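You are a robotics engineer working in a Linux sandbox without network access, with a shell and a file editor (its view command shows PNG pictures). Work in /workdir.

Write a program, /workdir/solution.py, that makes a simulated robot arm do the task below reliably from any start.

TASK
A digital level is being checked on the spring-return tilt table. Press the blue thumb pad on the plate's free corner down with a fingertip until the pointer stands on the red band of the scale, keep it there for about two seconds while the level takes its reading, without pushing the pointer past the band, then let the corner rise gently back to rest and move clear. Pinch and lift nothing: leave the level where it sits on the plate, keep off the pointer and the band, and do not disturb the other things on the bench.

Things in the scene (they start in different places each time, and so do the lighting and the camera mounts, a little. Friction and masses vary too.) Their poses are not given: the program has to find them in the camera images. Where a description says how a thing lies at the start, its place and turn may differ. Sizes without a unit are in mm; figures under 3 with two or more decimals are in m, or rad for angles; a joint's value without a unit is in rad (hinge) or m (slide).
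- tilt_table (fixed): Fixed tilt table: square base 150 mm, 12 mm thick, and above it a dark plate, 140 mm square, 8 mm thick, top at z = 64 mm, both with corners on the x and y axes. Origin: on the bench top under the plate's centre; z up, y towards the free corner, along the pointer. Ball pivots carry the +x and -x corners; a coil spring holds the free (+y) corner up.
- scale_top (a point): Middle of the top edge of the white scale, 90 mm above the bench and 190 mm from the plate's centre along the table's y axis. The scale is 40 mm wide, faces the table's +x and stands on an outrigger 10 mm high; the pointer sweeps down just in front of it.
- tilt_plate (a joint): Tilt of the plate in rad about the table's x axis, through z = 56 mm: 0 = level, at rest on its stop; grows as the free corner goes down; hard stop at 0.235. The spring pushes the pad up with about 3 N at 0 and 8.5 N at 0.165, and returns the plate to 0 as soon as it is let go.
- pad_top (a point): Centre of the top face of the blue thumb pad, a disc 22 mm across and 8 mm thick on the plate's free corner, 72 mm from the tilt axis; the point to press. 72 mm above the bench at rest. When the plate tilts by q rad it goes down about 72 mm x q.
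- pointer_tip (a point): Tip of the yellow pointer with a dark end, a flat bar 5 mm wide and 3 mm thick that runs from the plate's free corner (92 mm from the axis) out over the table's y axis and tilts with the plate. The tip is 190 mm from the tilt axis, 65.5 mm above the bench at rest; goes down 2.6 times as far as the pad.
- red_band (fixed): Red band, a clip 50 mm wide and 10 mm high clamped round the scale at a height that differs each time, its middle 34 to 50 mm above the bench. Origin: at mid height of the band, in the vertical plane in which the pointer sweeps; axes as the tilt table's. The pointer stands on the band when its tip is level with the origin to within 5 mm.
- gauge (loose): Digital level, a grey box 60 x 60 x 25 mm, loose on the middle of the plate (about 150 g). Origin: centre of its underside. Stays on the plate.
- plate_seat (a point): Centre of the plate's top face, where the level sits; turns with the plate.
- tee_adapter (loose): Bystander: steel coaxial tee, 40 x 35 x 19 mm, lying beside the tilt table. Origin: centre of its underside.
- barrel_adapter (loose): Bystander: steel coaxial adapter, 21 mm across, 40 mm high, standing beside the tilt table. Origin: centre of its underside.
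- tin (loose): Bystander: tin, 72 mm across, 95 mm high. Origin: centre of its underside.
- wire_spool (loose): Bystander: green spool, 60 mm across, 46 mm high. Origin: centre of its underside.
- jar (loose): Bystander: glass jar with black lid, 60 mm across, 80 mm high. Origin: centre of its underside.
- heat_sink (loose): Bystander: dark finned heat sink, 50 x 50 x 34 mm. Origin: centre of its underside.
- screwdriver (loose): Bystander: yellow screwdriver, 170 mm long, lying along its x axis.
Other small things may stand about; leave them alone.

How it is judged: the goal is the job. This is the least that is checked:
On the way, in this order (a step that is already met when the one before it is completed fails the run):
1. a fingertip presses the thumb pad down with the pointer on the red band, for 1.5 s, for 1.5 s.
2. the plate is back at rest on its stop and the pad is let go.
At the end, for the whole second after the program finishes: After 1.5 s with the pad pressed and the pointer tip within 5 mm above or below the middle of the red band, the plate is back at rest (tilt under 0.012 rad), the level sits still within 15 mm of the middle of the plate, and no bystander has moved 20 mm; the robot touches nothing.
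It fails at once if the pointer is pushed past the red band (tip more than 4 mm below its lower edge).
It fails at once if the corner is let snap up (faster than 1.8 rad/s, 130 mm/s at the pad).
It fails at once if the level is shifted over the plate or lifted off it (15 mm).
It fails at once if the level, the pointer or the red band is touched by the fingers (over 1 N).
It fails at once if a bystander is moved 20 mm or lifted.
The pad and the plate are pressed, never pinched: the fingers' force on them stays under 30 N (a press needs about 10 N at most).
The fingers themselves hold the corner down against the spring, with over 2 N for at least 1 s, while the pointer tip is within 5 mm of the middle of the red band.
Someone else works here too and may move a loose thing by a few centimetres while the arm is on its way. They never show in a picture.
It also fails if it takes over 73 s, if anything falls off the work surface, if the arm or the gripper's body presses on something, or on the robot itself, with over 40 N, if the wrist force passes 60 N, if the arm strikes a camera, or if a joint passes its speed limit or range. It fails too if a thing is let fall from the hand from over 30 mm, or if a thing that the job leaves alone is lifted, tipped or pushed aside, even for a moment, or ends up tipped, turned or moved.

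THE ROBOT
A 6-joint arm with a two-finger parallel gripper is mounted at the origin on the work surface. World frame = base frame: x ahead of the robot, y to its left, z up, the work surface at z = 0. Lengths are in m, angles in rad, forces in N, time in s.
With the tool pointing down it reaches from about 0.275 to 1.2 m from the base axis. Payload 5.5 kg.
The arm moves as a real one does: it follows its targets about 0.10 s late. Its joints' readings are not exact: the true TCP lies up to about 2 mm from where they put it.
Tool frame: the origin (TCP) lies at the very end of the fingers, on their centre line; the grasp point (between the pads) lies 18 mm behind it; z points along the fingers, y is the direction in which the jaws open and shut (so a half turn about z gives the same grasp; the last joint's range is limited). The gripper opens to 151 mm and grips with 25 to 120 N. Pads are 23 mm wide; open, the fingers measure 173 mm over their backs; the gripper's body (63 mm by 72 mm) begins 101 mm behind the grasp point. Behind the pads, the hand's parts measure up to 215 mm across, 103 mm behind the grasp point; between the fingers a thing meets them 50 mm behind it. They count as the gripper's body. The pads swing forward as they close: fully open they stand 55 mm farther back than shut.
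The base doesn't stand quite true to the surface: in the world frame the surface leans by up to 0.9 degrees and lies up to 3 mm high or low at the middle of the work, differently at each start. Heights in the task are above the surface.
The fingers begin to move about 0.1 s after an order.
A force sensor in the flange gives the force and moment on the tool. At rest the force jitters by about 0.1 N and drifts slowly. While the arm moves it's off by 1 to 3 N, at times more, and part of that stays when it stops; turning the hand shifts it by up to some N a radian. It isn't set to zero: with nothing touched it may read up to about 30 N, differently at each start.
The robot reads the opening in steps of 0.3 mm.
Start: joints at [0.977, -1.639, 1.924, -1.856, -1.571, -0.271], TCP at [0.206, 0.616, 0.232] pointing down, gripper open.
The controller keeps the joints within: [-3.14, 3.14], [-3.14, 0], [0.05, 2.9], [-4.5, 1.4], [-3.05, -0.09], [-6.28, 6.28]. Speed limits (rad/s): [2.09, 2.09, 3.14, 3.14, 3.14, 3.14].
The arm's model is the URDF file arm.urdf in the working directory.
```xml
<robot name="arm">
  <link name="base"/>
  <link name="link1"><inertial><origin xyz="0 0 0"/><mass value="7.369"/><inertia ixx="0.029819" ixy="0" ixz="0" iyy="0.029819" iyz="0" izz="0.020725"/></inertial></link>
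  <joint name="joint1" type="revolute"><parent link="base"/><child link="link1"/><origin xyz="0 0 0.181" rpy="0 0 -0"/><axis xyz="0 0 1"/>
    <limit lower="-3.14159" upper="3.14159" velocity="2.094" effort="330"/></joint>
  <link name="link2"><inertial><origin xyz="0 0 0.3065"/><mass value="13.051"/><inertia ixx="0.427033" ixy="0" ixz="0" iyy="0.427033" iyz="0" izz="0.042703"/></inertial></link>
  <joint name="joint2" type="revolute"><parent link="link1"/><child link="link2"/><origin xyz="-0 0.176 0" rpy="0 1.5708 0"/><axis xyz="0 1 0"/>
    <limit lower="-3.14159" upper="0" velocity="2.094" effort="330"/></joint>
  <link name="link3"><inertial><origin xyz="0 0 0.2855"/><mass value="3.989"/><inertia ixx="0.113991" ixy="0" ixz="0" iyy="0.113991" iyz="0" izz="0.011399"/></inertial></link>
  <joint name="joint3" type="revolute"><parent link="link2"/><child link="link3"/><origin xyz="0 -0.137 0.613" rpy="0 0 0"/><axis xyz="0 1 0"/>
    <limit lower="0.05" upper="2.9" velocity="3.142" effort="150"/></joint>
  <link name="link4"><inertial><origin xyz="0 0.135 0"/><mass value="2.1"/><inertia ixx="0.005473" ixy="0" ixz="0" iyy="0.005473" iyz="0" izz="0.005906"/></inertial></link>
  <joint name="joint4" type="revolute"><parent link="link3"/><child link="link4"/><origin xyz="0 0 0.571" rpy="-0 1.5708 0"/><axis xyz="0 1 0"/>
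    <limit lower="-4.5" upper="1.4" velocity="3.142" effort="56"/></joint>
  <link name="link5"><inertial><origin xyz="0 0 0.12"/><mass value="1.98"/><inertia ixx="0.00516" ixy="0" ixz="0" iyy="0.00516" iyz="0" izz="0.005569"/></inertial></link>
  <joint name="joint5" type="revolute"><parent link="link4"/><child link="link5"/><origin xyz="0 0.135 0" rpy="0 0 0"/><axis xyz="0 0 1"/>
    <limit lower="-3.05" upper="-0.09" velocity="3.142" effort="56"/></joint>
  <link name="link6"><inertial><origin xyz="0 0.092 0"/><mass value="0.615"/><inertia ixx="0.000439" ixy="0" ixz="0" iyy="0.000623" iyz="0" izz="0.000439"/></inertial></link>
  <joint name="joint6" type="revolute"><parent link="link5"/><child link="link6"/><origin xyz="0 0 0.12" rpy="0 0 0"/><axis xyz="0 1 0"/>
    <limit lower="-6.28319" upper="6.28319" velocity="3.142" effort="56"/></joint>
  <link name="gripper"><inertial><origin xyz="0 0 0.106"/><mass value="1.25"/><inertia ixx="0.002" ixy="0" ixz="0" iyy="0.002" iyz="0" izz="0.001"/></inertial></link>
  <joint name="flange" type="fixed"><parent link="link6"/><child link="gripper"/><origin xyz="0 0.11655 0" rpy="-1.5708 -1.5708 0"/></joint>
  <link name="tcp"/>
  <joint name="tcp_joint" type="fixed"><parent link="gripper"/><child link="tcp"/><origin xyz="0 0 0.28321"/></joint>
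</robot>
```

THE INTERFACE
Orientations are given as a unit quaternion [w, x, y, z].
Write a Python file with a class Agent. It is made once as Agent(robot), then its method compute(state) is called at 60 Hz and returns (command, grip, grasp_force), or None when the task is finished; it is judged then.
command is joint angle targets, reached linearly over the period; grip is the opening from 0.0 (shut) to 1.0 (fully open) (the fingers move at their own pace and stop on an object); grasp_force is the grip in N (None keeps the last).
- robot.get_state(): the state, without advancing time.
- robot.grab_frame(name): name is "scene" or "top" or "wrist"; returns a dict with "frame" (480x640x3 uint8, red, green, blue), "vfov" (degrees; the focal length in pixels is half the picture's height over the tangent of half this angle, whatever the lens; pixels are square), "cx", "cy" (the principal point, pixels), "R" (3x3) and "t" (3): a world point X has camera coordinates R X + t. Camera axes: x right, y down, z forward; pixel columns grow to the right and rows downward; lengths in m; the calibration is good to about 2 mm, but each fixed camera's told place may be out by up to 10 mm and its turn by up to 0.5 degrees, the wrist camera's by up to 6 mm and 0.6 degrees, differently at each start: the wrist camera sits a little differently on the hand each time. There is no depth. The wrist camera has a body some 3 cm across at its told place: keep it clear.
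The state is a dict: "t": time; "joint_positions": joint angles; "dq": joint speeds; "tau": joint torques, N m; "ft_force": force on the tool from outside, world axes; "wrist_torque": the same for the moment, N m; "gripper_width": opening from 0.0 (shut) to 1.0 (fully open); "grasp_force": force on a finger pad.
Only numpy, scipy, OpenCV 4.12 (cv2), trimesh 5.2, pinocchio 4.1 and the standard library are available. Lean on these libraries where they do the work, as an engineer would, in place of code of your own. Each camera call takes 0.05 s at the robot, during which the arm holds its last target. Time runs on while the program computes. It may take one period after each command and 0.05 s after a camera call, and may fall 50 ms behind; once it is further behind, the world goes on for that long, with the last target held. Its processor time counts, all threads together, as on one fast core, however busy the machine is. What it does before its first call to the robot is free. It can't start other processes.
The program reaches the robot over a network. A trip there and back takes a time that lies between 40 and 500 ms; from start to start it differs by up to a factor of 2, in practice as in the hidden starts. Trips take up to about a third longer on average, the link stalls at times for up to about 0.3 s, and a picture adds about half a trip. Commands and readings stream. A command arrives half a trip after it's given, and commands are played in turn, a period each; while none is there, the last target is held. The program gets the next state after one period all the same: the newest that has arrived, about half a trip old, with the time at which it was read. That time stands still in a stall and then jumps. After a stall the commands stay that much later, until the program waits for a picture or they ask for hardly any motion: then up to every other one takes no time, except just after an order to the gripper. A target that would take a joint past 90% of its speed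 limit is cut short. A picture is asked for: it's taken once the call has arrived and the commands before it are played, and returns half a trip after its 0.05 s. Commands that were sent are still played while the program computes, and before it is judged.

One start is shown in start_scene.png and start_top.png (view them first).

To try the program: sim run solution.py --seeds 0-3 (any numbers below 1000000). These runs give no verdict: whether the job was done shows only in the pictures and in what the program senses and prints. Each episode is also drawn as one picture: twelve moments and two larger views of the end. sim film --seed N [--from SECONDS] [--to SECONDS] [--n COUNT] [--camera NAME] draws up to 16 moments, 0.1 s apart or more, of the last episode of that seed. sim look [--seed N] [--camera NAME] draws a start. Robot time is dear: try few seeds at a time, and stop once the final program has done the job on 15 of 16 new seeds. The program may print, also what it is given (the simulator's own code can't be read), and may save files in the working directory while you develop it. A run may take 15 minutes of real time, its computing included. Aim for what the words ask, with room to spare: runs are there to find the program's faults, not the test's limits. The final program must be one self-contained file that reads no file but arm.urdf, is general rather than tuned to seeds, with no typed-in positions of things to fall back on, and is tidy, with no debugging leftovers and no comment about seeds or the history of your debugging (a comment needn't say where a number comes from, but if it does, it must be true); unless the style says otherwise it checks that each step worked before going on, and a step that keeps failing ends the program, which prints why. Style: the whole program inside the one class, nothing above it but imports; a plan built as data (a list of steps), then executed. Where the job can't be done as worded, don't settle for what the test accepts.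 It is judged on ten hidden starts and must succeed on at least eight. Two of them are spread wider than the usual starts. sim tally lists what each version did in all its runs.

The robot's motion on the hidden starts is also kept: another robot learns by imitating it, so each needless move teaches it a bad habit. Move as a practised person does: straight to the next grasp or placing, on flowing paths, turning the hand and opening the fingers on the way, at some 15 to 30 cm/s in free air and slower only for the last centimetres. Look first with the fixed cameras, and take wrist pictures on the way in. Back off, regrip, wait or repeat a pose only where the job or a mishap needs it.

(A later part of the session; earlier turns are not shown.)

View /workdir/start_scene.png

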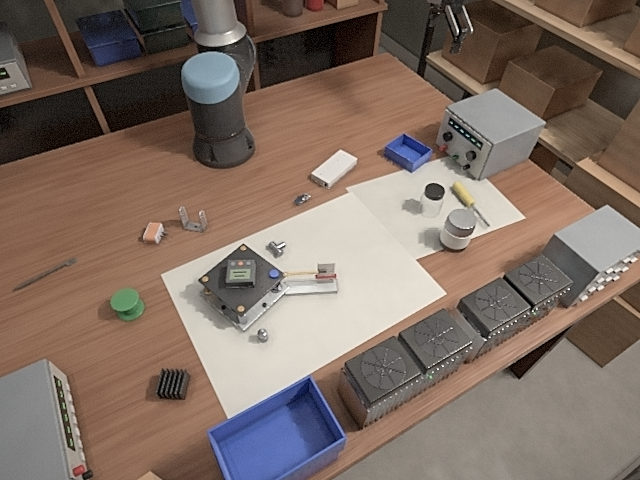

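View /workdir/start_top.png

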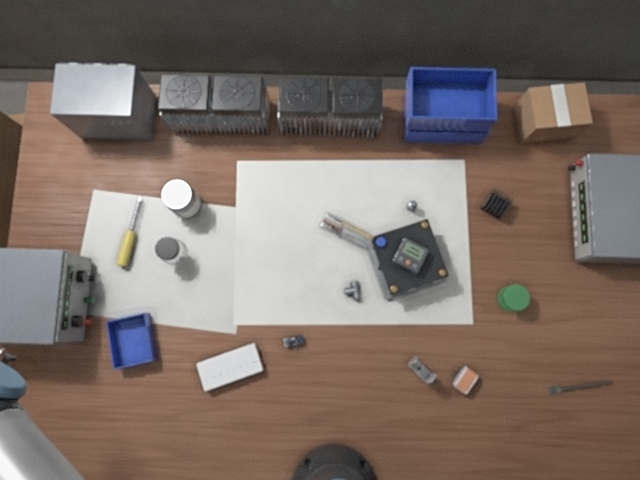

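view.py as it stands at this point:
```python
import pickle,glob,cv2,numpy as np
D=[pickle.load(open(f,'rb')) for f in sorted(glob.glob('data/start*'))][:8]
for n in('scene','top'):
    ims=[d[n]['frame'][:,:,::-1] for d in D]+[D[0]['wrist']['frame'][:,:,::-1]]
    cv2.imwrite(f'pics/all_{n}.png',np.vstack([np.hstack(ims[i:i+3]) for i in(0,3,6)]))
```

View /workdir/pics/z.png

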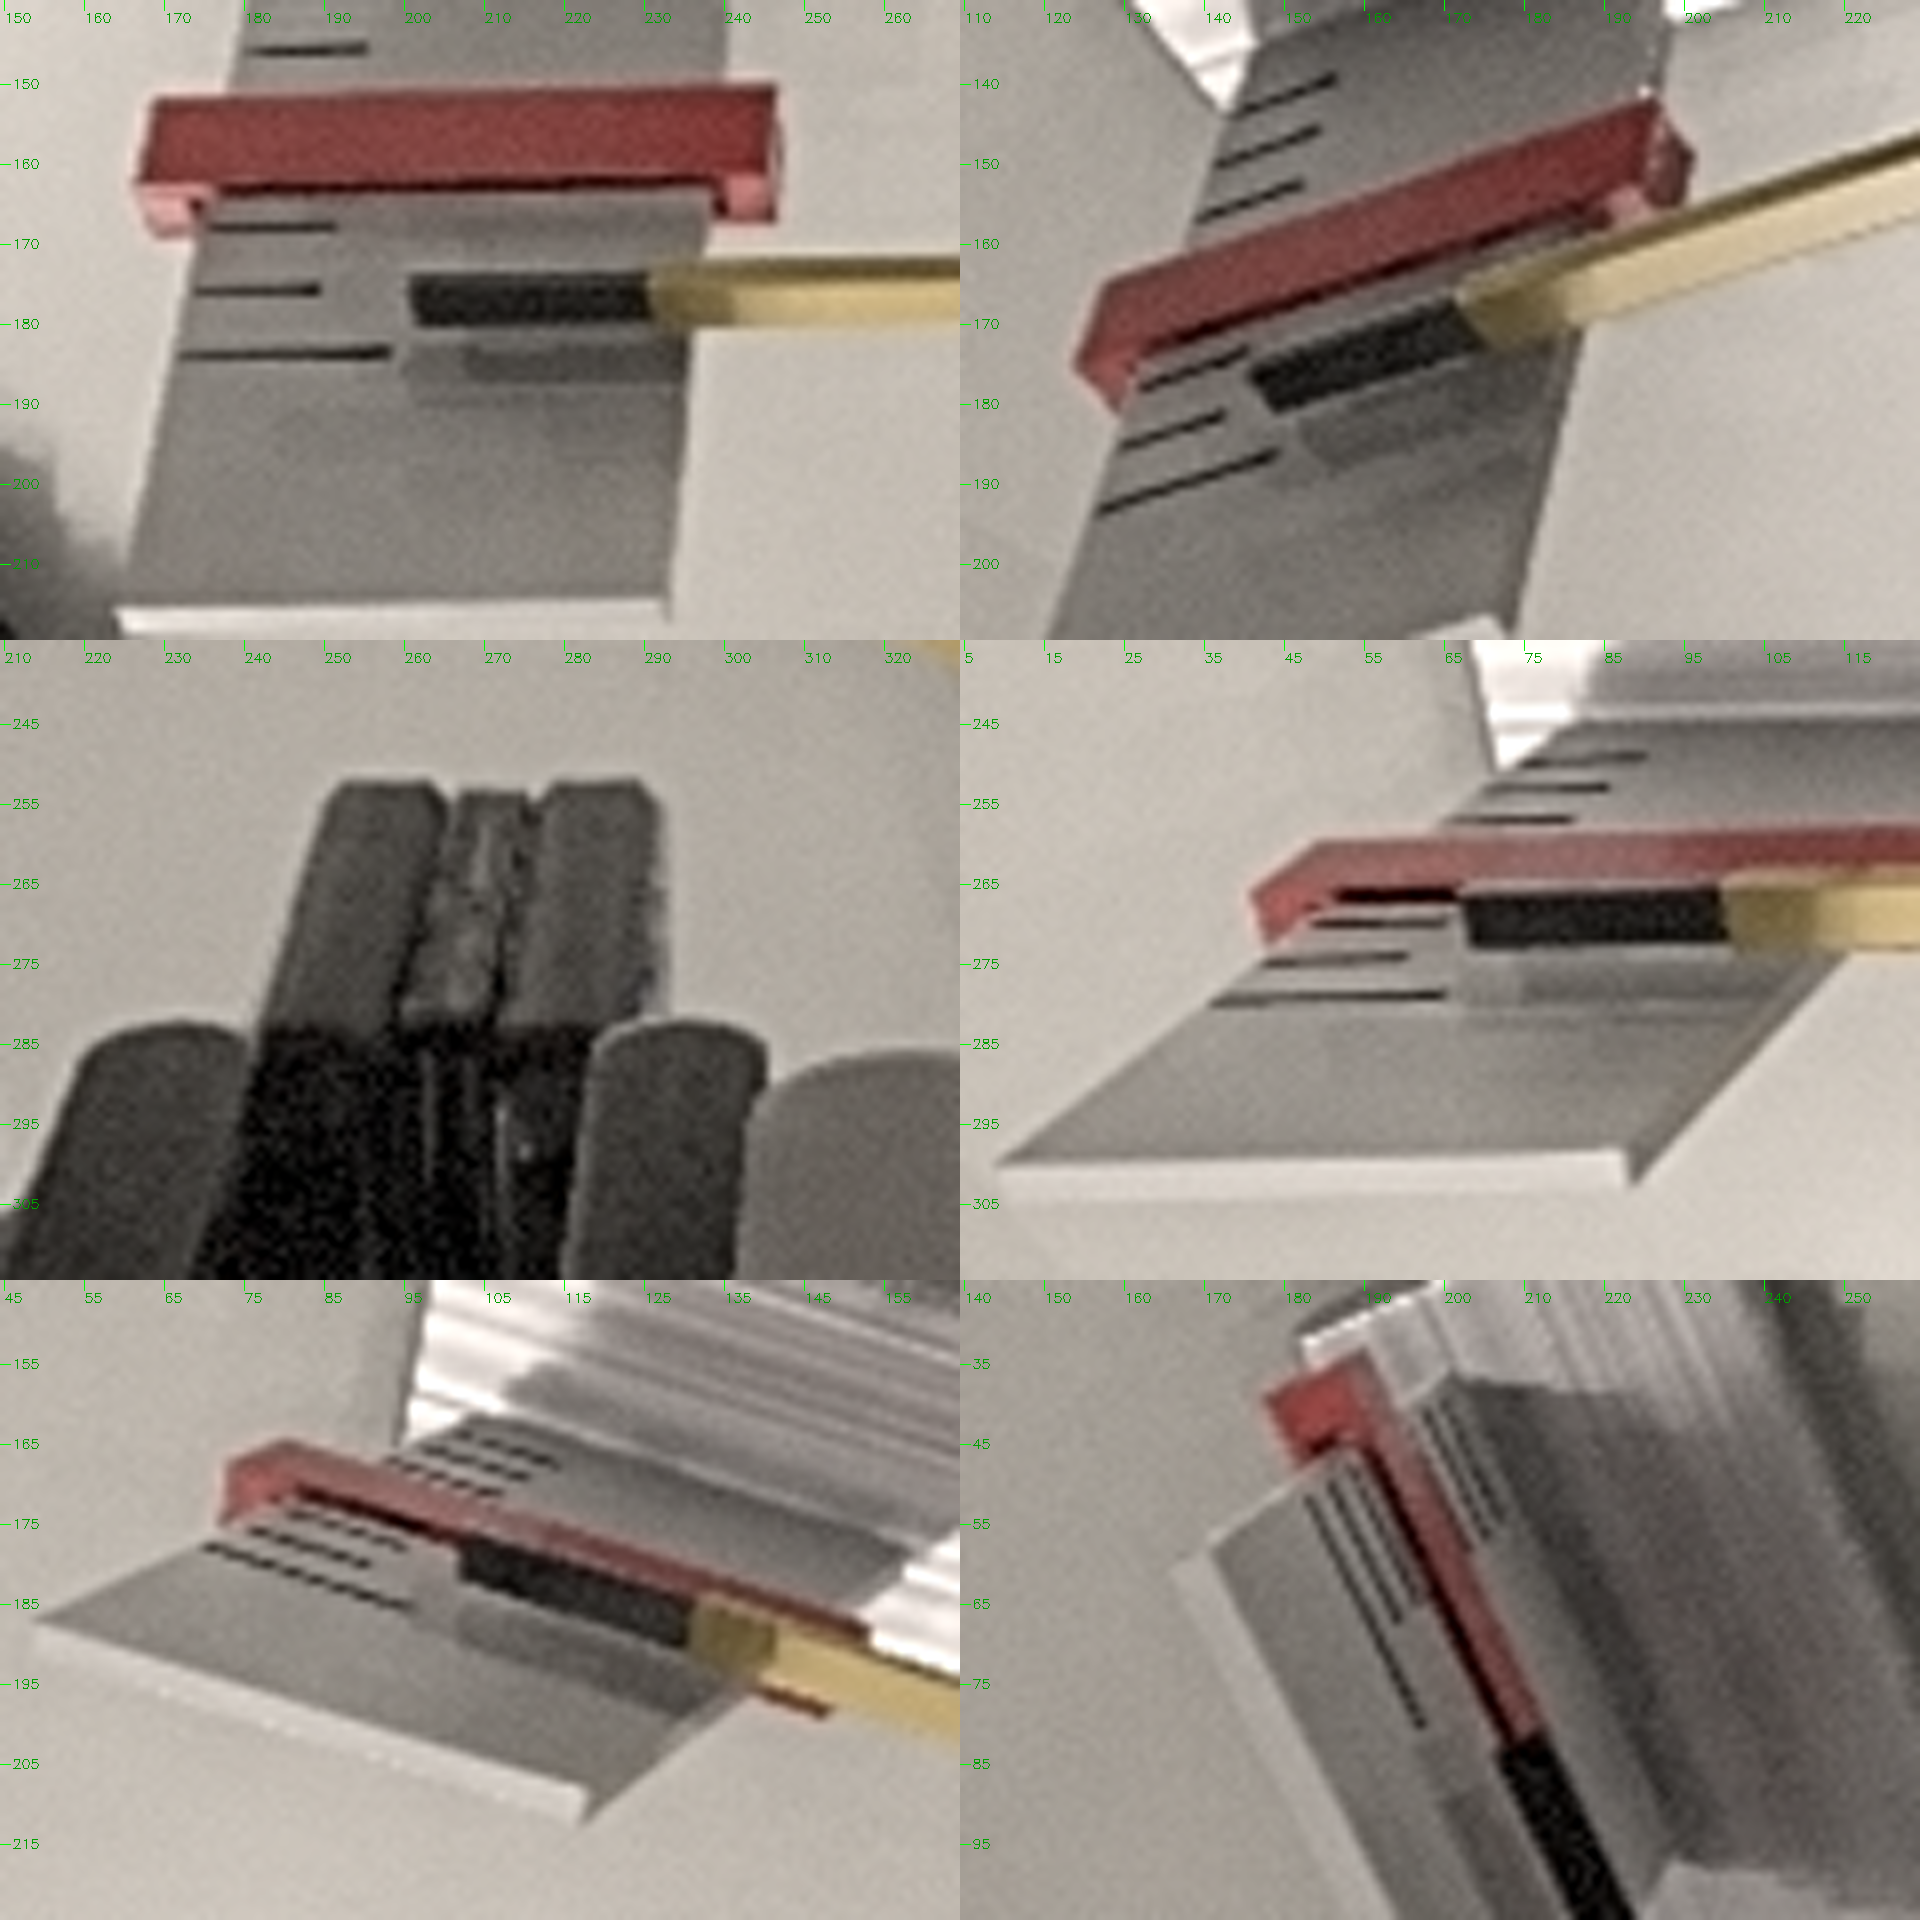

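```bash
cd /workdir; cat > ba.py <<'E'
import pickle,cv2,numpy as np,pinocchio as pin
from scipy.optimize import least_squares
from scipy.spatial.transform import Rotation as Rot
np.set_printoptions(precision=2,suppress=True,linewidth=150)
d=pickle.load(open('data/survey_75273.pkl','rb'));V=d['views'];o,yaw=d['pose']
obs={1:dict(lf=(168.75,152),ln=(246.5,150),uf=(166.25,162.5),dk=(215.8,176.8),sf=(163.75,215.4),sn=(232.75,214.1)),
2:dict(lf=(127.75,164.9),ln=(196.5,141.5),uf=(123.6,175),dk=(160.1,173.9)),
6:dict(lf=(48.75,259.9),uf=(40.6,266.1),dk=(84,269.25),sf=(8.9,300.25),sn=(87.5,298.1)),
4:dict(lf=(80.1,164.25),uf=(72.6,167.4),dk=(116.4,184.9),sf=(48.6,186.75),sn=(118,206.1)),
3:dict(lf=(189.75,33),sf=(170.75,58.25)),0:{},5:{}}
P0=dict(pad=(0,72,72),a=(85,0,65),b=(0,-85,65),c=(-85,0,65),btn=(-18,0,90),lf=(-4,215,40),ln=(-4,165,40),uf=(-4,215,50),dk=(0,180,65.5),sf=(-6,210,90),sn=(-6,170,90))
K=list(P0)
def proj(x,v,P):
    X=Rot.from_euler('z',yaw).apply(Rot.from_rotvec(x[0:3]/1000).apply(P)+x[3:6])/1000+o
    c=np.array(v['R'])@X+v['t'];c=Rot.from_rotvec(x[6:9]/1000).apply(c)+x[9:12]/1000
    n=c[:2]/c[2];r2=n@n;f=240/np.tan(np.radians(v['vfov'])/2)
    return n*f*(1+x[13]/1000+x[12]/1000*r2)+[v['cx'],v['cy']]
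for i,v in enumerate(V):
    im=v['frame'].astype(float);r,g,b=im.transpose(2,0,1)
    for k in('pad','a','b','c','btn'):
        if k=='pad' and i>2 or (i,k) in[(3,'b'),(3,'c'),(3,'btn'),(4,'c')]: continue
        p=proj(np.zeros(14),v,P0[k]);m=(b-r>22) if k=='pad' else (r-b>40)
        n,l,s,ce=cv2.connectedComponentsWithStats(m.astype(np.uint8))
        c=[j for j in range(1,n) if 100<s[j,4]<2000 and np.linalg.norm(ce[j]-p)<30]
        if c: obs[i][k]=ce[c[0]]
def pts(x): return dict(zip(K,x[14:].reshape(-1,3)))
def res(x):
    P=pts(x);r=[(proj(x,V[i],P[k])-u)/.4 for i in obs for k,u in obs[i].items()]
    r+=[(P['pad']-(0,72,P['pad'][2]))*[10,.1,0],10*np.array([P['a'][1],P['c'][1],P['a'][0]+P['c'][0],P['a'][2]-P['b'][2],P['a'][2]-P['c'][2],P['sf'][2]+P['sn'][2]-180]),x[6:9]/8,x[9:12]/4,x[13:14]/3]
    return np.concatenate(r)
s=least_squares(res,np.r_[np.zeros(14),np.ravel([P0[k] for k in K])]);x=s.x
print(x[:14]);[print(k,p) for k,p in pts(x).items()]
for i in obs: print(i,{k:np.round(proj(x,V[i],pts(x)[k])-u,1).tolist() for k,u in obs[i].items()})
m=pin.buildModelFromUrdf('arm.urdf');da=m.createData()
for v in V:
    pin.framesForwardKinematics(m,da,v['q']);T=da.oMf[m.getFrameId('tcp')]
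    C=pin.SE3(np.array(v['R']),np.array(v['t']))*T;print(C.inverse().translation*1000)
for p in[(11.5,11,0),(11.5,0,0),(11.5,-11,0)]:
    c=C.act(np.array(p)/1000);c2=Rot.from_rotvec(x[6:9]/1000).apply(c)+x[9:12]/1000
    print(c[:2]/c[2]*477.4+[v['cx'],v['cy']],c2[:2]/c2[2]*477.4+[v['cx'],v['cy']])
E
python3 ba.py
```

View /workdir/pics/film_11_0.png

```text
[ 3.75  6.65 10.76 -4.82 -3.72  2.4  -2.45 -8.35 -7.31  2.97  3.33 -0.67 -3.18  0.11]
pad [-0.02 71.74 68.41]
a [82.08 -0.01 64.28]
b [  0.14 -81.91  64.28]
c [-82.07   0.01  64.28]
btn [-16.48  -0.75  89.67]
lf [ -4.74 214.99  39.03]
ln [ -4.73 165.22  38.56]
uf [ -4.88 215.26  48.28]
dk [ -0.49 181.34  65.43]
sf [ -6.17 209.86  89.62]
sn [ -5.09 169.71  90.38]
1 {'lf': [-0.0, -0.1], 'ln': [-0.0, 0.0], 'uf': [-0.3, 0.0], 'dk': [-0.2, 0.2], 'sf': [0.3, -0.0], 'sn': [-0.2, -0.0], 'pad': [0.3, -0.1], 'a': [-0.0, -0.0], 'btn': [0.1, -0.1]}
2 {'lf': [-0.3, -0.0], 'ln': [0.0, -0.1], 'uf': [0.0, 0.1], 'dk': [0.6, 0.0], 'pad': [-0.1, 0.2], 'c': [0.1, -0.2], 'btn': [-0.0, 0.0]}
6 {'lf': [0.3, 0.1], 'uf': [0.0, 0.1], 'dk': [0.1, 0.5], 'sf': [-0.1, -0.1], 'sn': [-0.5, -0.8], 'a': [-0.0, 0.2], 'b': [0.0, 0.0], 'c': [0.0, 0.1], 'btn': [0.1, 0.1]}
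4 {'lf': [-0.4, 0.3], 'uf': [0.3, -0.1], 'dk': [-0.2, -1.3], 'sf': [-0.1, -0.0], 'sn': [0.4, 1.2], 'a': [-0.1, -0.1], 'b': [-0.1, 0.0], 'btn': [-0.2, -0.0]}
3 {'lf': [0.2, 0.0], 'sf': [-0.1, 0.0], 'a': [0.0, 0.2]}
0 {'pad': [0.0, -0.3], 'a': [-0.2, -0.1], 'b': [0.0, -0.0], 'c': [-0.1, 0.1], 'btn': [0.1, -0.0]}
5 {'a': [0.1, -0.2], 'b': [0.0, -0.1], 'c': [-0.0, 0.0], 'btn': [-0.0, -0.0]}
[  95.8    23.81 -222.65]
[  95.82   23.81 -222.64]
[  95.79   23.8  -222.66]
[  95.79   23.79 -222.66]
[  95.79   23.8  -222.66]
[  95.8    23.79 -222.65]
[  95.79   23.8  -222.65]
[291.31 243.44] [293.21 251.51]
[269.25 243.45] [271.06 251.69]
[247.2  243.46] [248.9  251.87]
```

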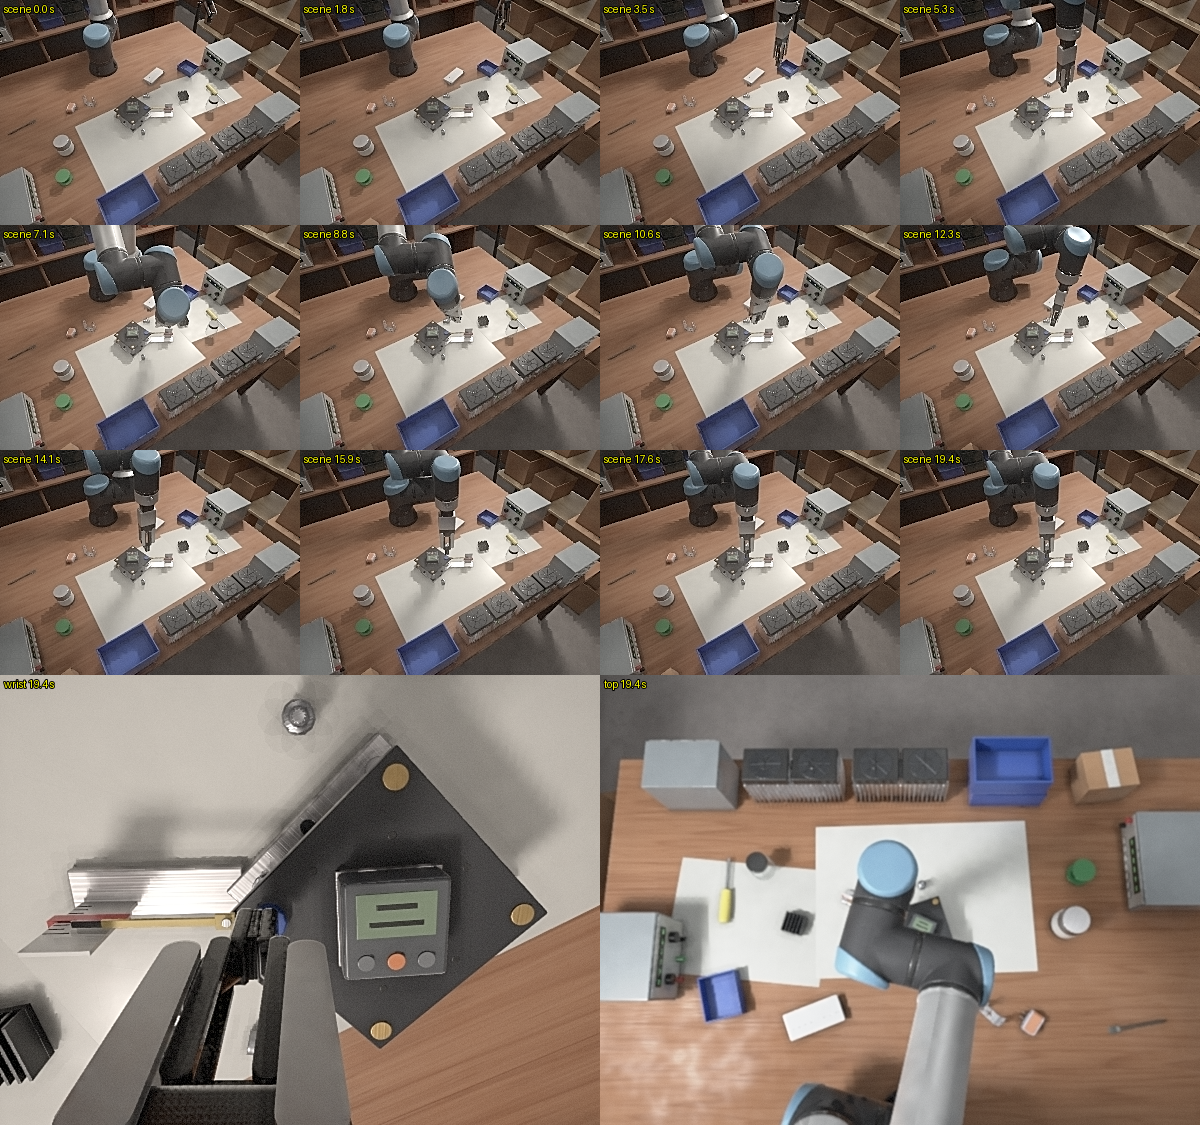

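```bash
cd /workdir; cat > solution.py <<'E'
import cv2
import numpy as np
import pinocchio as pin
from scipy import ndimage, optimize, signal


class Agent:
    """Presses the tilt table's pad until the pointer is on the red band, holds, and lets go.

    A fixed camera finds the table. One wrist picture on the way in refines its pose and reads
    the band's height. The pad is found by touch and pressed by the depth that this height asks
    for, and a second picture compares the pointer with the band. The hand leans, so that its
    camera sees the face of the scale and the fingertips' lower edge does the pressing.
    """

    DT = 1 / 60

    # The tilt table, in its own frame.
    PIVOT = np.array([0, 0, 0.056])
    POINTER_TIP = np.array([0, 0.190, 0.0655])
    DARK_END = np.array([0, 0.181, 0.0655])
    PAD = np.array([0, 0.072, 0.068])
    PAD_RADIUS = 0.011
    CAPS = np.array([[0.082, 0, 0.0643], [0, -0.082, 0.0643], [-0.082, 0, 0.0643]])
    CAP_RADIUS = 0.0075
    BAND_FACE_X = -0.0048
    BAND_RANGE = (0.034, 0.050)

    # The hand: the middle of the shut fingertips' pressing edge in the tool frame, and the
    # hand's turn and places in the table's frame.
    FINGERTIP = np.array([0.0113, 0, 0])
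    FINGER_THICKNESS = 0.011
    HAND_TURN = pin.rpy.rpyToMatrix(np.pi, np.radians(20), np.radians(-12))
    LOOK_POINT = np.array([0.015, 0.100, 0.150])
    PRESS_POINT = np.array([-0.001, 0.075, 0.072])
    CONTACT_POINT = np.array([0, 0.065, 0.072])  # the edge's end nearer the pivot takes the load

    FREE_SPEED = 0.28
    CREEP_SPEED = 0.008
    RISE_SPEED = 0.018
    ACCELERATION = 0.6
    CREEP_BRAKING = 0.03
    TOUCH_MARGIN = 0.008
    TOUCH_FORCE = 1.5
    FORCE_LIMIT = 16.0
    GRIP_FORCE = 60.0
    POINTER_TOLERANCE = 0.002

    class StepFailed(Exception):
        """A step did not achieve what it is for."""

    def __init__(self, robot):
        self.robot = robot
        self.model = pin.buildModelFromUrdf("arm.urdf")
        self.data = self.model.createData()
        self.tcp = self.model.getFrameId("tcp")
        self.state = None
        self.joints = None      # last commanded joint angles
        self.grip = 1.0
        self.sightings = []     # per camera: (view, table points, their pixels, pixel noise)
        self.table = None       # table frame in the world
        self.mount_error = pin.SE3.Identity()
        self.band_height = None
        self.touch = None       # fingertip in the table's frame on meeting the pad
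        self.free_force = None  # upward force reading just before that
        self.held_since = None
        self.at_pad = False

        # (what it does, step, arguments, tries)
        self.plan = [
            ("find the tilt table", self.find_table, {"cameras": ("top", "scene")}, 2),
            ("reach towards the pad", self.reach, {}, 1),
            ("read the band's height", self.read_scale, {}, 3),
            ("press the pad", self.press, {}, 2),
            ("set the pointer on the band", self.set_pointer, {}, 5),
            ("hold for the reading", self.hold, {"seconds": 2.0}, 1),
            ("let the corner rise and move clear", self.release, {}, 1),
            ("check that the plate is at rest", self.check_rest, {}, 3),
        ]
        self.commands = self.execute()

    def compute(self, state):
        self.state = state
        if self.joints is None:
            self.joints = np.array(state["joint_positions"])
        command = next(self.commands, None)
        return None if command is None else (command, self.grip, self.GRIP_FORCE)

    def execute(self):
        """Runs the plan. Steps that take time yield one joint target per period."""
        for name, step, arguments, tries in self.plan:
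            for _ in range(tries):
                try:
                    yield from step(**arguments) or ()
                    break
                except self.StepFailed as failure:
                    reason = str(failure)
            else:
                print(f"Stopped, could not {name}: {reason}")
                if self.at_pad:
                    yield from self.release()
                return
        print("Done: the pointer was held on the band and the plate is back at rest.")

    # ---- Steps ----

    def find_table(self, cameras):
        for camera in cameras:
            view = self.picture(camera)
            try:
                self.table = self.match_plate(view)
                self.sightings = [(view, *self.find_discs(view))]
            except self.StepFailed:
                continue
            self.fit_table(self.sightings)
            return
        raise self.StepFailed("no fixed camera shows it")

    def reach(self):
        """Stays high over the bench, shutting the fingers, and dips towards the pad."""
        self.grip = 0.0
        start = self.fingertip(self.joints)
        bend = 0.2 * start + 0.8 * self.LOOK_POINT
        bend[2] = start[2]
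        yield from self.sweep(self.LOOK_POINT, bend)
        yield from self.wait(0.1)

    def read_scale(self):
        self.mount_error = pin.SE3.Identity()
        view = self.picture("wrist")
        self.table = self.match_plate(view)
        points, pixels, noise = self.find_discs(view)
        sightings = self.sightings + [(view, points, pixels, noise)]
        self.mount_error = self.fit_table(sightings, self.find_fingertip(view))
        view["pose"] = self.mount_error * view["pose"]
        height = self.POINTER_TIP[2] - self.pointer_above_band(view)
        self.band_height = np.clip(height, *self.BAND_RANGE)
        if abs(height - self.band_height) > 0.003:
            raise self.StepFailed(f"a band {height * 1000:.0f} mm high is not plausible")

    def press(self):
        """Comes down on the pad and on to the band's depth in one stroke.

        The target is never more than that depth below the last height reported free of contact,
        so late readings cannot carry the pointer past the band.
        """
        stroke = self.stroke(self.band_height)
        above = self.PRESS_POINT + [0, 0, self.TOUCH_MARGIN]
        if not self.at_pad:
            self.at_pad = True
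            yield from self.sweep(above, above + [0, 0, 0.035], end_speed=self.CREEP_SPEED)
        height = self.fingertip(self.joints)[2]
        self.touch = np.r_[above[:2], height]
        readings = []  # (height, force) while not touching
        touching = False
        while True:
            reached, force = self.fingertip(self.state["joint_positions"])[2], self.upward_force()
            earlier = [f for z, f in readings if z > reached + 0.0007]
            if not touching:
                self.free_force = np.median(earlier[-10:]) if earlier else force
            touching = force - self.free_force > self.TOUCH_FORCE
            if not touching and reached < above[2]:
                readings.append((reached, force))
                self.touch[2] = reached
            if self.touch[2] < self.PRESS_POINT[2] - self.TOUCH_MARGIN:
                raise self.StepFailed("no pad was felt where it was seen")
            if force - self.free_force > self.FORCE_LIMIT:
                break
            left = height - (self.touch[2] + stroke[2])
            if touching and left < 1e-5:
                break
            speed = min(self.CREEP_SPEED, np.sqrt(2 * self.CREEP_BRAKING * max(left, 0)))
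            height -= speed * self.DT
            share = np.clip((height - self.PRESS_POINT[2]) / stroke[2], 0, 1)
            yield self.aim(np.r_[(above + share * stroke)[:2], height], self.HAND_TURN)
        yield from self.wait(0.12)

    def set_pointer(self):
        """Compares the pointer with the band and corrects the depth if they differ."""
        self.check_load()
        view = self.picture("wrist")
        yield self.joints
        self.held_since = self.state["t"]
        error = self.pointer_above_band(view)
        if abs(error) > self.POINTER_TOLERANCE:
            change = self.stroke(self.band_height) - self.stroke(self.band_height + error)
            change *= min(1, 0.0025 / abs(change[2]))
            yield from self.sweep(self.fingertip(self.joints) + change, slow_for=np.inf)
            yield from self.wait(0.15)
            raise self.StepFailed(f"the pointer is {error * 1000:+.1f} mm off the band's middle")

    def hold(self, seconds):
        while self.state["t"] < self.held_since + seconds:
            self.check_load()
            yield self.joints

    def release(self):
        """Rises slowly until the plate is on its stop, then on upwards without a pause."""
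        start = self.fingertip(self.joints)
        depth = max(self.touch[2] - start[2], 0)
        bend = np.r_[self.touch[:2], start[2] + depth + 0.005]
        yield from self.sweep(bend + [0, 0, 0.075], bend, slow_for=depth + 0.002)
        self.at_pad = False

    def check_rest(self):
        yield from self.wait(0.1)
        height = self.band_height + self.pointer_above_band(self.picture("wrist"))
        if abs(height - self.POINTER_TIP[2]) > self.POINTER_TOLERANCE:
            raise self.StepFailed(f"the pointer stands {height * 1000:.1f} mm high")

    # ---- The plate and its spring ----

    def tilted(self, points, tilt):
        return (points - self.PIVOT) @ pin.rpy.rpyToMatrix(tilt, 0, 0) + self.PIVOT

    def tilt_for(self, point, height):
        """The tilt that brings a point of the plate to a height."""
        return optimize.brentq(lambda tilt: self.tilted(point, tilt)[2] - height, -0.6, 0.6)

    def stroke(self, pointer_height):
        """How far the fingertip moves from first touch until the pointer is at this height."""
        tilt = self.tilt_for(self.POINTER_TIP, pointer_height)
        return self.tilted(self.CONTACT_POINT, tilt) - self.CONTACT_POINT

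    def upward_force(self):
        return self.state["ft_force"][2]

    def check_load(self):
        load = self.upward_force() - self.free_force
        if not self.TOUCH_FORCE < load < self.FORCE_LIMIT:
            raise self.StepFailed(f"a load of {load:.1f} N is not the spring's")

    # ---- Motion, in the table's frame ----

    def tool_pose(self, joints):
        pin.framesForwardKinematics(self.model, self.data, np.asarray(joints))
        return self.data.oMf[self.tcp].copy()

    def fingertip(self, joints):
        return self.table.actInv(self.tool_pose(joints)).act(self.FINGERTIP)

    def aim(self, point, turn):
        """Joint target, close to the last one, that puts the fingertip at a point."""
        goal = self.table * pin.SE3(turn, point - turn @ self.FINGERTIP)
        for _ in range(3):
            error = pin.log6(self.tool_pose(self.joints).actInv(goal)).vector
            jacobian = pin.computeFrameJacobian(self.model, self.data, self.joints, self.tcp)
            joints = self.joints + np.linalg.solve(jacobian, error)
            if np.any(joints < self.model.lowerPositionLimit) \
                    or np.any(joints > self.model.upperPositionLimit):
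                raise self.StepFailed("the way leaves the joints' range")
            self.joints = joints
        return self.joints

    def wait(self, seconds):
        for _ in range(round(seconds / self.DT)):
            yield self.joints

    def sweep(self, goal, bend=None, slow_for=0.0, end_speed=0.0):
        """Follows a Bezier curve at limited acceleration, turning the hand on the way."""
        start = self.fingertip(self.joints)
        turn = self.table.actInv(self.tool_pose(self.joints)).rotation.copy()
        swing = pin.log3(turn.T @ self.HAND_TURN)
        bend = (start + goal) / 2 if bend is None else bend

        def curve(u):
            return (1 - u) ** 2 * start + 2 * u * (1 - u) * bend + u ** 2 * goal

        knots = np.sin(np.linspace(0, np.pi / 2, 600)) ** 2
        pieces = np.linalg.norm(np.diff(curve(knots[:, None]), axis=0), axis=1)
        way = np.r_[0, np.cumsum(pieces)]
        gain = 2 * self.ACCELERATION
        squared = np.minimum(gain * way, end_speed ** 2 + gain * (way[-1] - way))
        if slow_for:
            squared = np.minimum(squared, self.RISE_SPEED ** 2 + gain * (way - slow_for).clip(0))
        speed = np.sqrt(squared).clip(max=self.FREE_SPEED)
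        times = np.r_[0, np.cumsum(2 * pieces / (speed[1:] + speed[:-1]))]
        for t in np.linspace(0, times[-1], int(times[-1] / self.DT) + 2)[1:]:
            share = np.interp(t, times, way) / way[-1]
            yield self.aim(curve(np.interp(t, times, knots)), turn @ pin.exp3(share * swing))

    # ---- Vision ----

    def picture(self, camera):
        frame = self.robot.grab_frame(camera)
        pose = pin.SE3(np.array(frame["R"]), np.array(frame["t"]))
        return {
            "camera": camera,
            "image": frame["frame"].astype(np.float32),
            "focal": len(frame["frame"]) / 2 / np.tan(np.radians(frame["vfov"]) / 2),
            "centre": np.array([frame["cx"], frame["cy"]]),
            "pose": self.mount_error * pose if camera == "wrist" else pose,
        }

    @staticmethod
    def project(view, to_camera, points):
        seen = points @ to_camera.rotation.T + to_camera.translation
        return seen[..., :2] / seen[..., 2:] * view["focal"] + view["centre"]

    @staticmethod
    def sample(image, pixels):
        return cv2.remap(image, pixels.astype(np.float32), None, cv2.INTER_LINEAR,
                         borderMode=cv2.BORDER_REPLICATE)

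    def colours(self, view, points):
        """What the picture shows at a grid of points in the table's frame."""
        return self.sample(view["image"], self.project(view, view["pose"] * self.table, points))

    def match_plate(self, view):
        """Rough table pose: the blue spot, and the turn about it, that look most like the plate."""
        eye = view["pose"].inverse()
        distance = (self.PAD[2] - eye.translation[2]) / eye.rotation[2, 2]
        size = round(self.PAD_RADIUS * view["focal"] / distance * 0.8)
        blue = view["image"][..., 2] - view["image"][..., 0]
        blue = blue.clip(0)
        spots = cv2.blur(blue, (2 * size + 1,) * 2) - cv2.blur(blue, (4 * size + 1,) * 2)
        spots = cv2.blur(spots, (size | 1,) * 2)
        peaks = (spots == cv2.dilate(spots, np.ones((4 * size + 1,) * 2, np.uint8))) & (spots > 3)
        rows, columns = np.nonzero(peaks)

        corners = np.vstack([self.CAPS, self.CAPS[1] * [1, -1, 1]])
        sides = [(a + share * (b - a)) * [0.95, 0.95, 1]
                 for a, b in zip(corners, np.roll(corners, 1, 0)) for share in (0.25, 0.5, 0.75)]
        points = np.vstack([self.PAD, self.CAPS, sides]) - self.PAD
        pattern = np.array([(70, 95, 180)] + [(190, 155, 90)] * 3 + [(65, 65, 65)] * 12, float)
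        pattern -= pattern.mean(0)
        pattern /= np.linalg.norm(pattern)
        turns = np.array([pin.rpy.rpyToMatrix(0, 0, a) for a in np.radians(np.arange(360.0))])
        smooth = cv2.blur(view["image"], (size | 1,) * 2)

        best, pose = 0.75, None
        for i in np.argsort(-spots[rows, columns])[:25]:
            slope = ([columns[i], rows[i]] - view["centre"]) / view["focal"]
            ray = eye.rotation @ np.r_[slope, 1]
            pad = eye.translation + ray * (self.PAD[2] - eye.translation[2]) / ray[2]
            world = pad + points @ turns.transpose(0, 2, 1)
            seen = self.sample(smooth, self.project(view, view["pose"], world))
            seen -= seen.mean(1, keepdims=True)
            match = (seen * pattern).sum((1, 2)) / (np.linalg.norm(seen, axis=(1, 2)) + 10)
            k = ndimage.gaussian_filter1d(match, 1.5, mode="wrap").argmax()
            if match[k] > best:
                best, pose = match[k], pin.SE3(turns[k], pad - turns[k] @ self.PAD)
        if pose is None:
            raise self.StepFailed(f"the {view['camera']} camera does not show the plate")
        return pose

    def find_discs(self, view):
        """The pad and the brass caps that show whole: (table points, pixels, pixel noise)."""
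        step = 0.0004
        grid = np.dstack(np.meshgrid(*[np.arange(-50, 51) * step] * 2, 0))
        radii = np.linalg.norm(grid, axis=2)
        discs = [(self.PAD, self.PAD_RADIUS, (-1, 0, 1), 0.3, 1.0)]
        discs += [(cap, self.CAP_RADIUS, (1, 0, -0.5), 0.5, 0.4) for cap in self.CAPS]
        found = []
        for centre, radius, mix, level, noise in discs:
            patch = self.colours(view, centre + grid) @ mix
            plate = np.median(self.colours(view, centre * [0.7, 0.7, 1] + grid / 4) @ mix)
            inside = np.median(patch[radii < radius / 2])
            labels, _ = ndimage.label(patch > plate + level * (inside - plate))
            label = np.bincount(labels[radii < radius / 2]).argmax()
            blob = ndimage.binary_fill_holes(labels == label)
            area = blob.sum() * step ** 2 / (np.pi * radius ** 2)
            pixels = self.project(view, view["pose"] * self.table, centre + grid[blob])
            whole = np.all((pixels > 0) & (pixels < np.array(view["image"].shape[1::-1]) - 1))
            if label and whole and 0.65 < area < 1.9:
                found.append((centre, pixels.mean(0), noise))
        if len(found) < 3:
            raise self.StepFailed(f"the {view['camera']} camera shows too little of the plate")
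        return [np.array(column) for column in zip(*found)]

    def find_fingertip(self, view):
        """(place in the told camera frame, pixel) of the fingertip, or None if it is unclear."""
        to_camera = view["pose"] * self.tool_pose(self.joints)
        across, along = np.linspace(-0.009, 0.009, 15), np.linspace(-0.004, -0.024, 15)
        half = self.FINGER_THICKNESS
        edges = [([(0, y, 0) for y in across], (0, -1.5)),
                 ([(0, -half, z) for z in along], (-1.5, 0)),
                 ([(0, half, z) for z in along], (1.5, 0))]
        shifts = np.mgrid[-20:21, -20:21].reshape(2, -1).T
        red = view["image"][..., 0].copy()
        contrast = []
        for points, outwards in edges:
            pixels = self.project(view, to_camera, self.FINGERTIP + points) + shifts[:, None]
            steps = self.sample(red, pixels + outwards) - self.sample(red, pixels - outwards)
            contrast.append(steps.mean(1).clip(0))
        score = np.prod(contrast, axis=0) ** (1 / 3)
        if score.max() < 15:
            return None
        pixel = self.project(view, to_camera, self.FINGERTIP) + shifts[score.argmax()]
        return to_camera.act(self.FINGERTIP), pixel

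    def fit_table(self, sightings, fingertip=None):
        """Fits the table's pose and the cameras' mounting errors; returns the last camera's."""
        def motion(x):
            return pin.SE3(pin.exp3(x[:3]), x[3:].copy())

        def residuals(x):
            table = self.table * motion(x[:6])
            terms = [table.rotation[2, :2] / 0.008, table.translation[2:] / 0.002]
            for (view, points, pixels, noise), error in zip(sightings, x[6:].reshape(-1, 6)):
                wrist = view["camera"] == "wrist"
                seen = self.project(view, motion(error) * view["pose"] * table, points)
                terms.append(((seen - pixels) / noise[:, None]).ravel())
                terms.append(error / np.repeat((0.006, 0.003) if wrist else (0.005, 0.005), 3))
                if wrist and fingertip:
                    place, pixel = fingertip
                    terms.append((self.project(view, motion(error), place) - pixel) / 1.5)
            return np.concatenate(terms)

        fit = optimize.least_squares(residuals, np.zeros(6 + 6 * len(sightings)), method="lm",
                                     ftol=1e-4)
        if fit.cost > 40:
            raise self.StepFailed("the marks that were found do not fit the table's shape")
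        self.table = self.table * motion(fit.x[:6])
        return motion(fit.x[-6:])

    def pointer_above_band(self, view):
        """Both heights come from one picture, so errors of the camera's pose largely cancel."""
        return self.find_pointer(view) - self.find_band(view)

    def upright_patch(self, view, x, ys, zs):
        """The picture on a plane parallel to the scale, one row per height."""
        y, z = np.meshgrid(ys, zs)
        return self.colours(view, np.dstack([np.full_like(y, x), y, z]))

    def find_band(self, view):
        """Height of the band's middle, from the part of it beyond the pointer's tip."""
        step = 0.0002
        zs = np.arange(0.018, 0.066, step)
        patch = self.upright_patch(view, self.BAND_FACE_X, np.linspace(0.194, 0.208, 20), zs)
        redness = (patch @ (1, -1, 0)).mean(1)
        _, peaks = signal.find_peaks(redness, prominence=10, width=(0.007 / step, 0.013 / step))
        if not len(peaks["widths"]):
            raise self.StepFailed("the red band does not show")
        k = peaks["prominences"].argmax()
        return zs[0] + step * (peaks["left_ips"][k] + peaks["right_ips"][k]) / 2

    def find_pointer(self, view):
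        """Height of the pointer's tip, from its dark end."""
        step = 0.0002
        zs = np.arange(0.018, 0.080, step)
        patch = self.upright_patch(view, 0, self.DARK_END[1] + np.linspace(-0.005, 0.005, 15), zs)
        darkness = -np.log(patch[..., 0].mean(1) + 30)
        darkness = ndimage.grey_opening(ndimage.gaussian_filter1d(darkness, 1), round(0.003 / step))
        _, peaks = signal.find_peaks(darkness, prominence=0.15, wlen=0.016 / step,
                                     width=(0.003 / step, 0.011 / step))
        if not len(peaks["widths"]):
            raise self.StepFailed("the pointer's dark end does not show")
        k = peaks["prominences"].argmax()
        height = zs[0] + step * (peaks["left_ips"][k] + peaks["right_ips"][k]) / 2
        return self.tilted(self.POINTER_TIP, self.tilt_for(self.DARK_END, height))[2]
E
cat > off.py <<'E'
import pickle,glob,numpy as np,time,pinocchio as pin
from solution import Agent
np.set_printoptions(precision=4,suppress=True,linewidth=150)
class R:
    def grab_frame(s,n): return s.d[n]
r=R()
for f in sorted(glob.glob('data/start*')):
    r.d=pickle.load(open(f,'rb'))
    for c in('top','scene'):
        a=Agent(r);t=time.process_time()
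        try: a.find_table((c,));print(f,c,a.table.translation,pin.rpy.matrixToRpy(a.table.rotation),len(a.sightings[0][1]),round(time.process_time()-t,3))
        except a.StepFailed as e: print(f,c,e)
d=pickle.load(open('data/survey_75273.pkl','rb'))
for v in d['views']:
    r.d=dict(d,wrist=v);a=Agent(r);a.find_table(('top',));a.joints=v['q']
    print(a.find_fingertip(a.picture('wrist')))
    try: a.read_scale();print(a.band_height,a.table.translation,a.find_pointer(a.picture('wrist')))
    except a.StepFailed as e: print(e)
a=Agent(r);w=a.picture('wrist');C=w['pose']*a.tool_pose(v['q'])
for P in(a.LOOK_POINT,a.PRESS_POINT+[0,.002,-.01]):
    T=pin.SE3(a.HAND_TURN,P-a.HAND_TURN@a.FINGERTIP)
    print(a.project(w,C*T.inverse(),np.vstack([a.PAD,a.CAPS,[0,.215,.05]])).round())
F=np.array([s['ft_force'] for s,q in d['log']]);print((F-F[0])[::15,2].round(1))
E
python3 off.py
```

```text
data/start_43026.pkl top [ 0.6058 -0.0581 -0.0003] [0.0013 0.0005 0.4483] 3 0.041
data/start_43026.pkl scene [ 0.6164 -0.0721 -0.0003] [0.0008 0.0005 0.4469] 4 0.031
data/start_46105.pkl top [ 0.522   0.0534 -0.0003] [ 0.0001  0.0006 -0.4257] 4 0.029
data/start_46105.pkl scene [0.5193 0.0539 0.0004] [-0.0009  0.003  -0.4157] 4 0.026
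data/start_51276.pkl top [ 0.4645  0.0111 -0.0002] [ 0.0002  0.     -0.2678] 3 0.029
data/start_51276.pkl scene [0.4591 0.0178 0.0001] [ 0.0027  0.0017 -0.2757] 4 0.029
data/start_73831.pkl top [ 0.581  -0.0751 -0.0005] [ 0.0007  0.0014 -0.224 ] 4 0.029
data/start_73831.pkl scene [ 0.5819 -0.0786 -0.0001] [ 0.0018  0.0006 -0.2098] 4 0.028
data/start_74799.pkl top [ 0.6196 -0.1032 -0.0001] [-0.0001  0.0008 -0.1198] 4 0.025
data/start_74799.pkl scene [ 0.6231 -0.0988  0.0001] [ 0.      0.0005 -0.1216] 3 0.027
data/start_75273.pkl top [ 0.4703 -0.016   0.0001] [-0.     -0.     -0.4907] 4 0.028
data/start_75273.pkl scene [ 0.4575 -0.0161  0.0006] [ 0.0008  0.0049 -0.486 ] 4 0.026
data/start_82900.pkl top [ 0.5046 -0.1937 -0.0001] [ 0.0003 -0.0002  0.0802] 4 0.027
data/start_82900.pkl scene [ 0.5022 -0.1867 -0.0005] [ 0.0008 -0.0039  0.0878] 4 0.026
data/start_83166.pkl top [ 0.497  -0.0854  0.0001] [ 0.0001 -0.0001 -0.4099] 4 0.026
data/start_83166.pkl scene [ 0.4848 -0.0798 -0.0003] [ 0.0023 -0.0004 -0.4034] 3 0.028
(array([-0.0237,  0.0006,  0.2382]), array([273.2587, 252.8416]))
the pointer's dark end does not show
(array([-0.0237,  0.0006,  0.2382]), array([273.2606, 252.8768]))
the wrist camera does not show the plate
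(array([-0.0237,  0.0006,  0.2382]), array([272.2678, 252.8182]))
the wrist camera does not show the plate
(array([-0.0237,  0.0006,  0.2382]), array([269.2899, 253.8244]))
the wrist camera does not show the plate
(array([-0.0237,  0.0006,  0.2382]), array([273.267 , 253.8262]))
the wrist camera does not show the plate
(array([-0.0237,  0.0006,  0.2382]), array([272.2748, 253.8309]))
0.041551076014947855 [ 0.4653 -0.0172  0.0001] 0.07224312746212831
(array([-0.0237,  0.0006,  0.2381]), array([273.2717, 253.8279]))
the wrist camera does not show the plate
[[327. 171.]
 [433.   9.]
 [578. 122.]
 [445. 244.]
 [130. 193.]]
[[278. 249.]
 [411.  45.]
 [610. 190.]
 [435. 329.]
 [ 31. 268.]]
[ 0.  -0.2 -0.6 -0.4 -0.2  0.  -0.4 -1.   0.7  0.4 -0.5 -0.3  0.6  0.3 -0.4  0.1  0.2  0.2 -0.5 -1.6 -2.  -3.9 -4.2 -5.1 -4.8 -4.9 -4.1 -4.  -3.9
 -4.1 -4.1 -4.5 -4.6 -3.9 -3.2 -2.8 -2.  -1.9 -1.7 -1.6 -1.6 -1.6 -1.2 -0.2  0.6 -0.2  0.2  0.2  0.  -0.  -0.2 -0.1  0.1  0.6  0.6  0.4  0.7]
```

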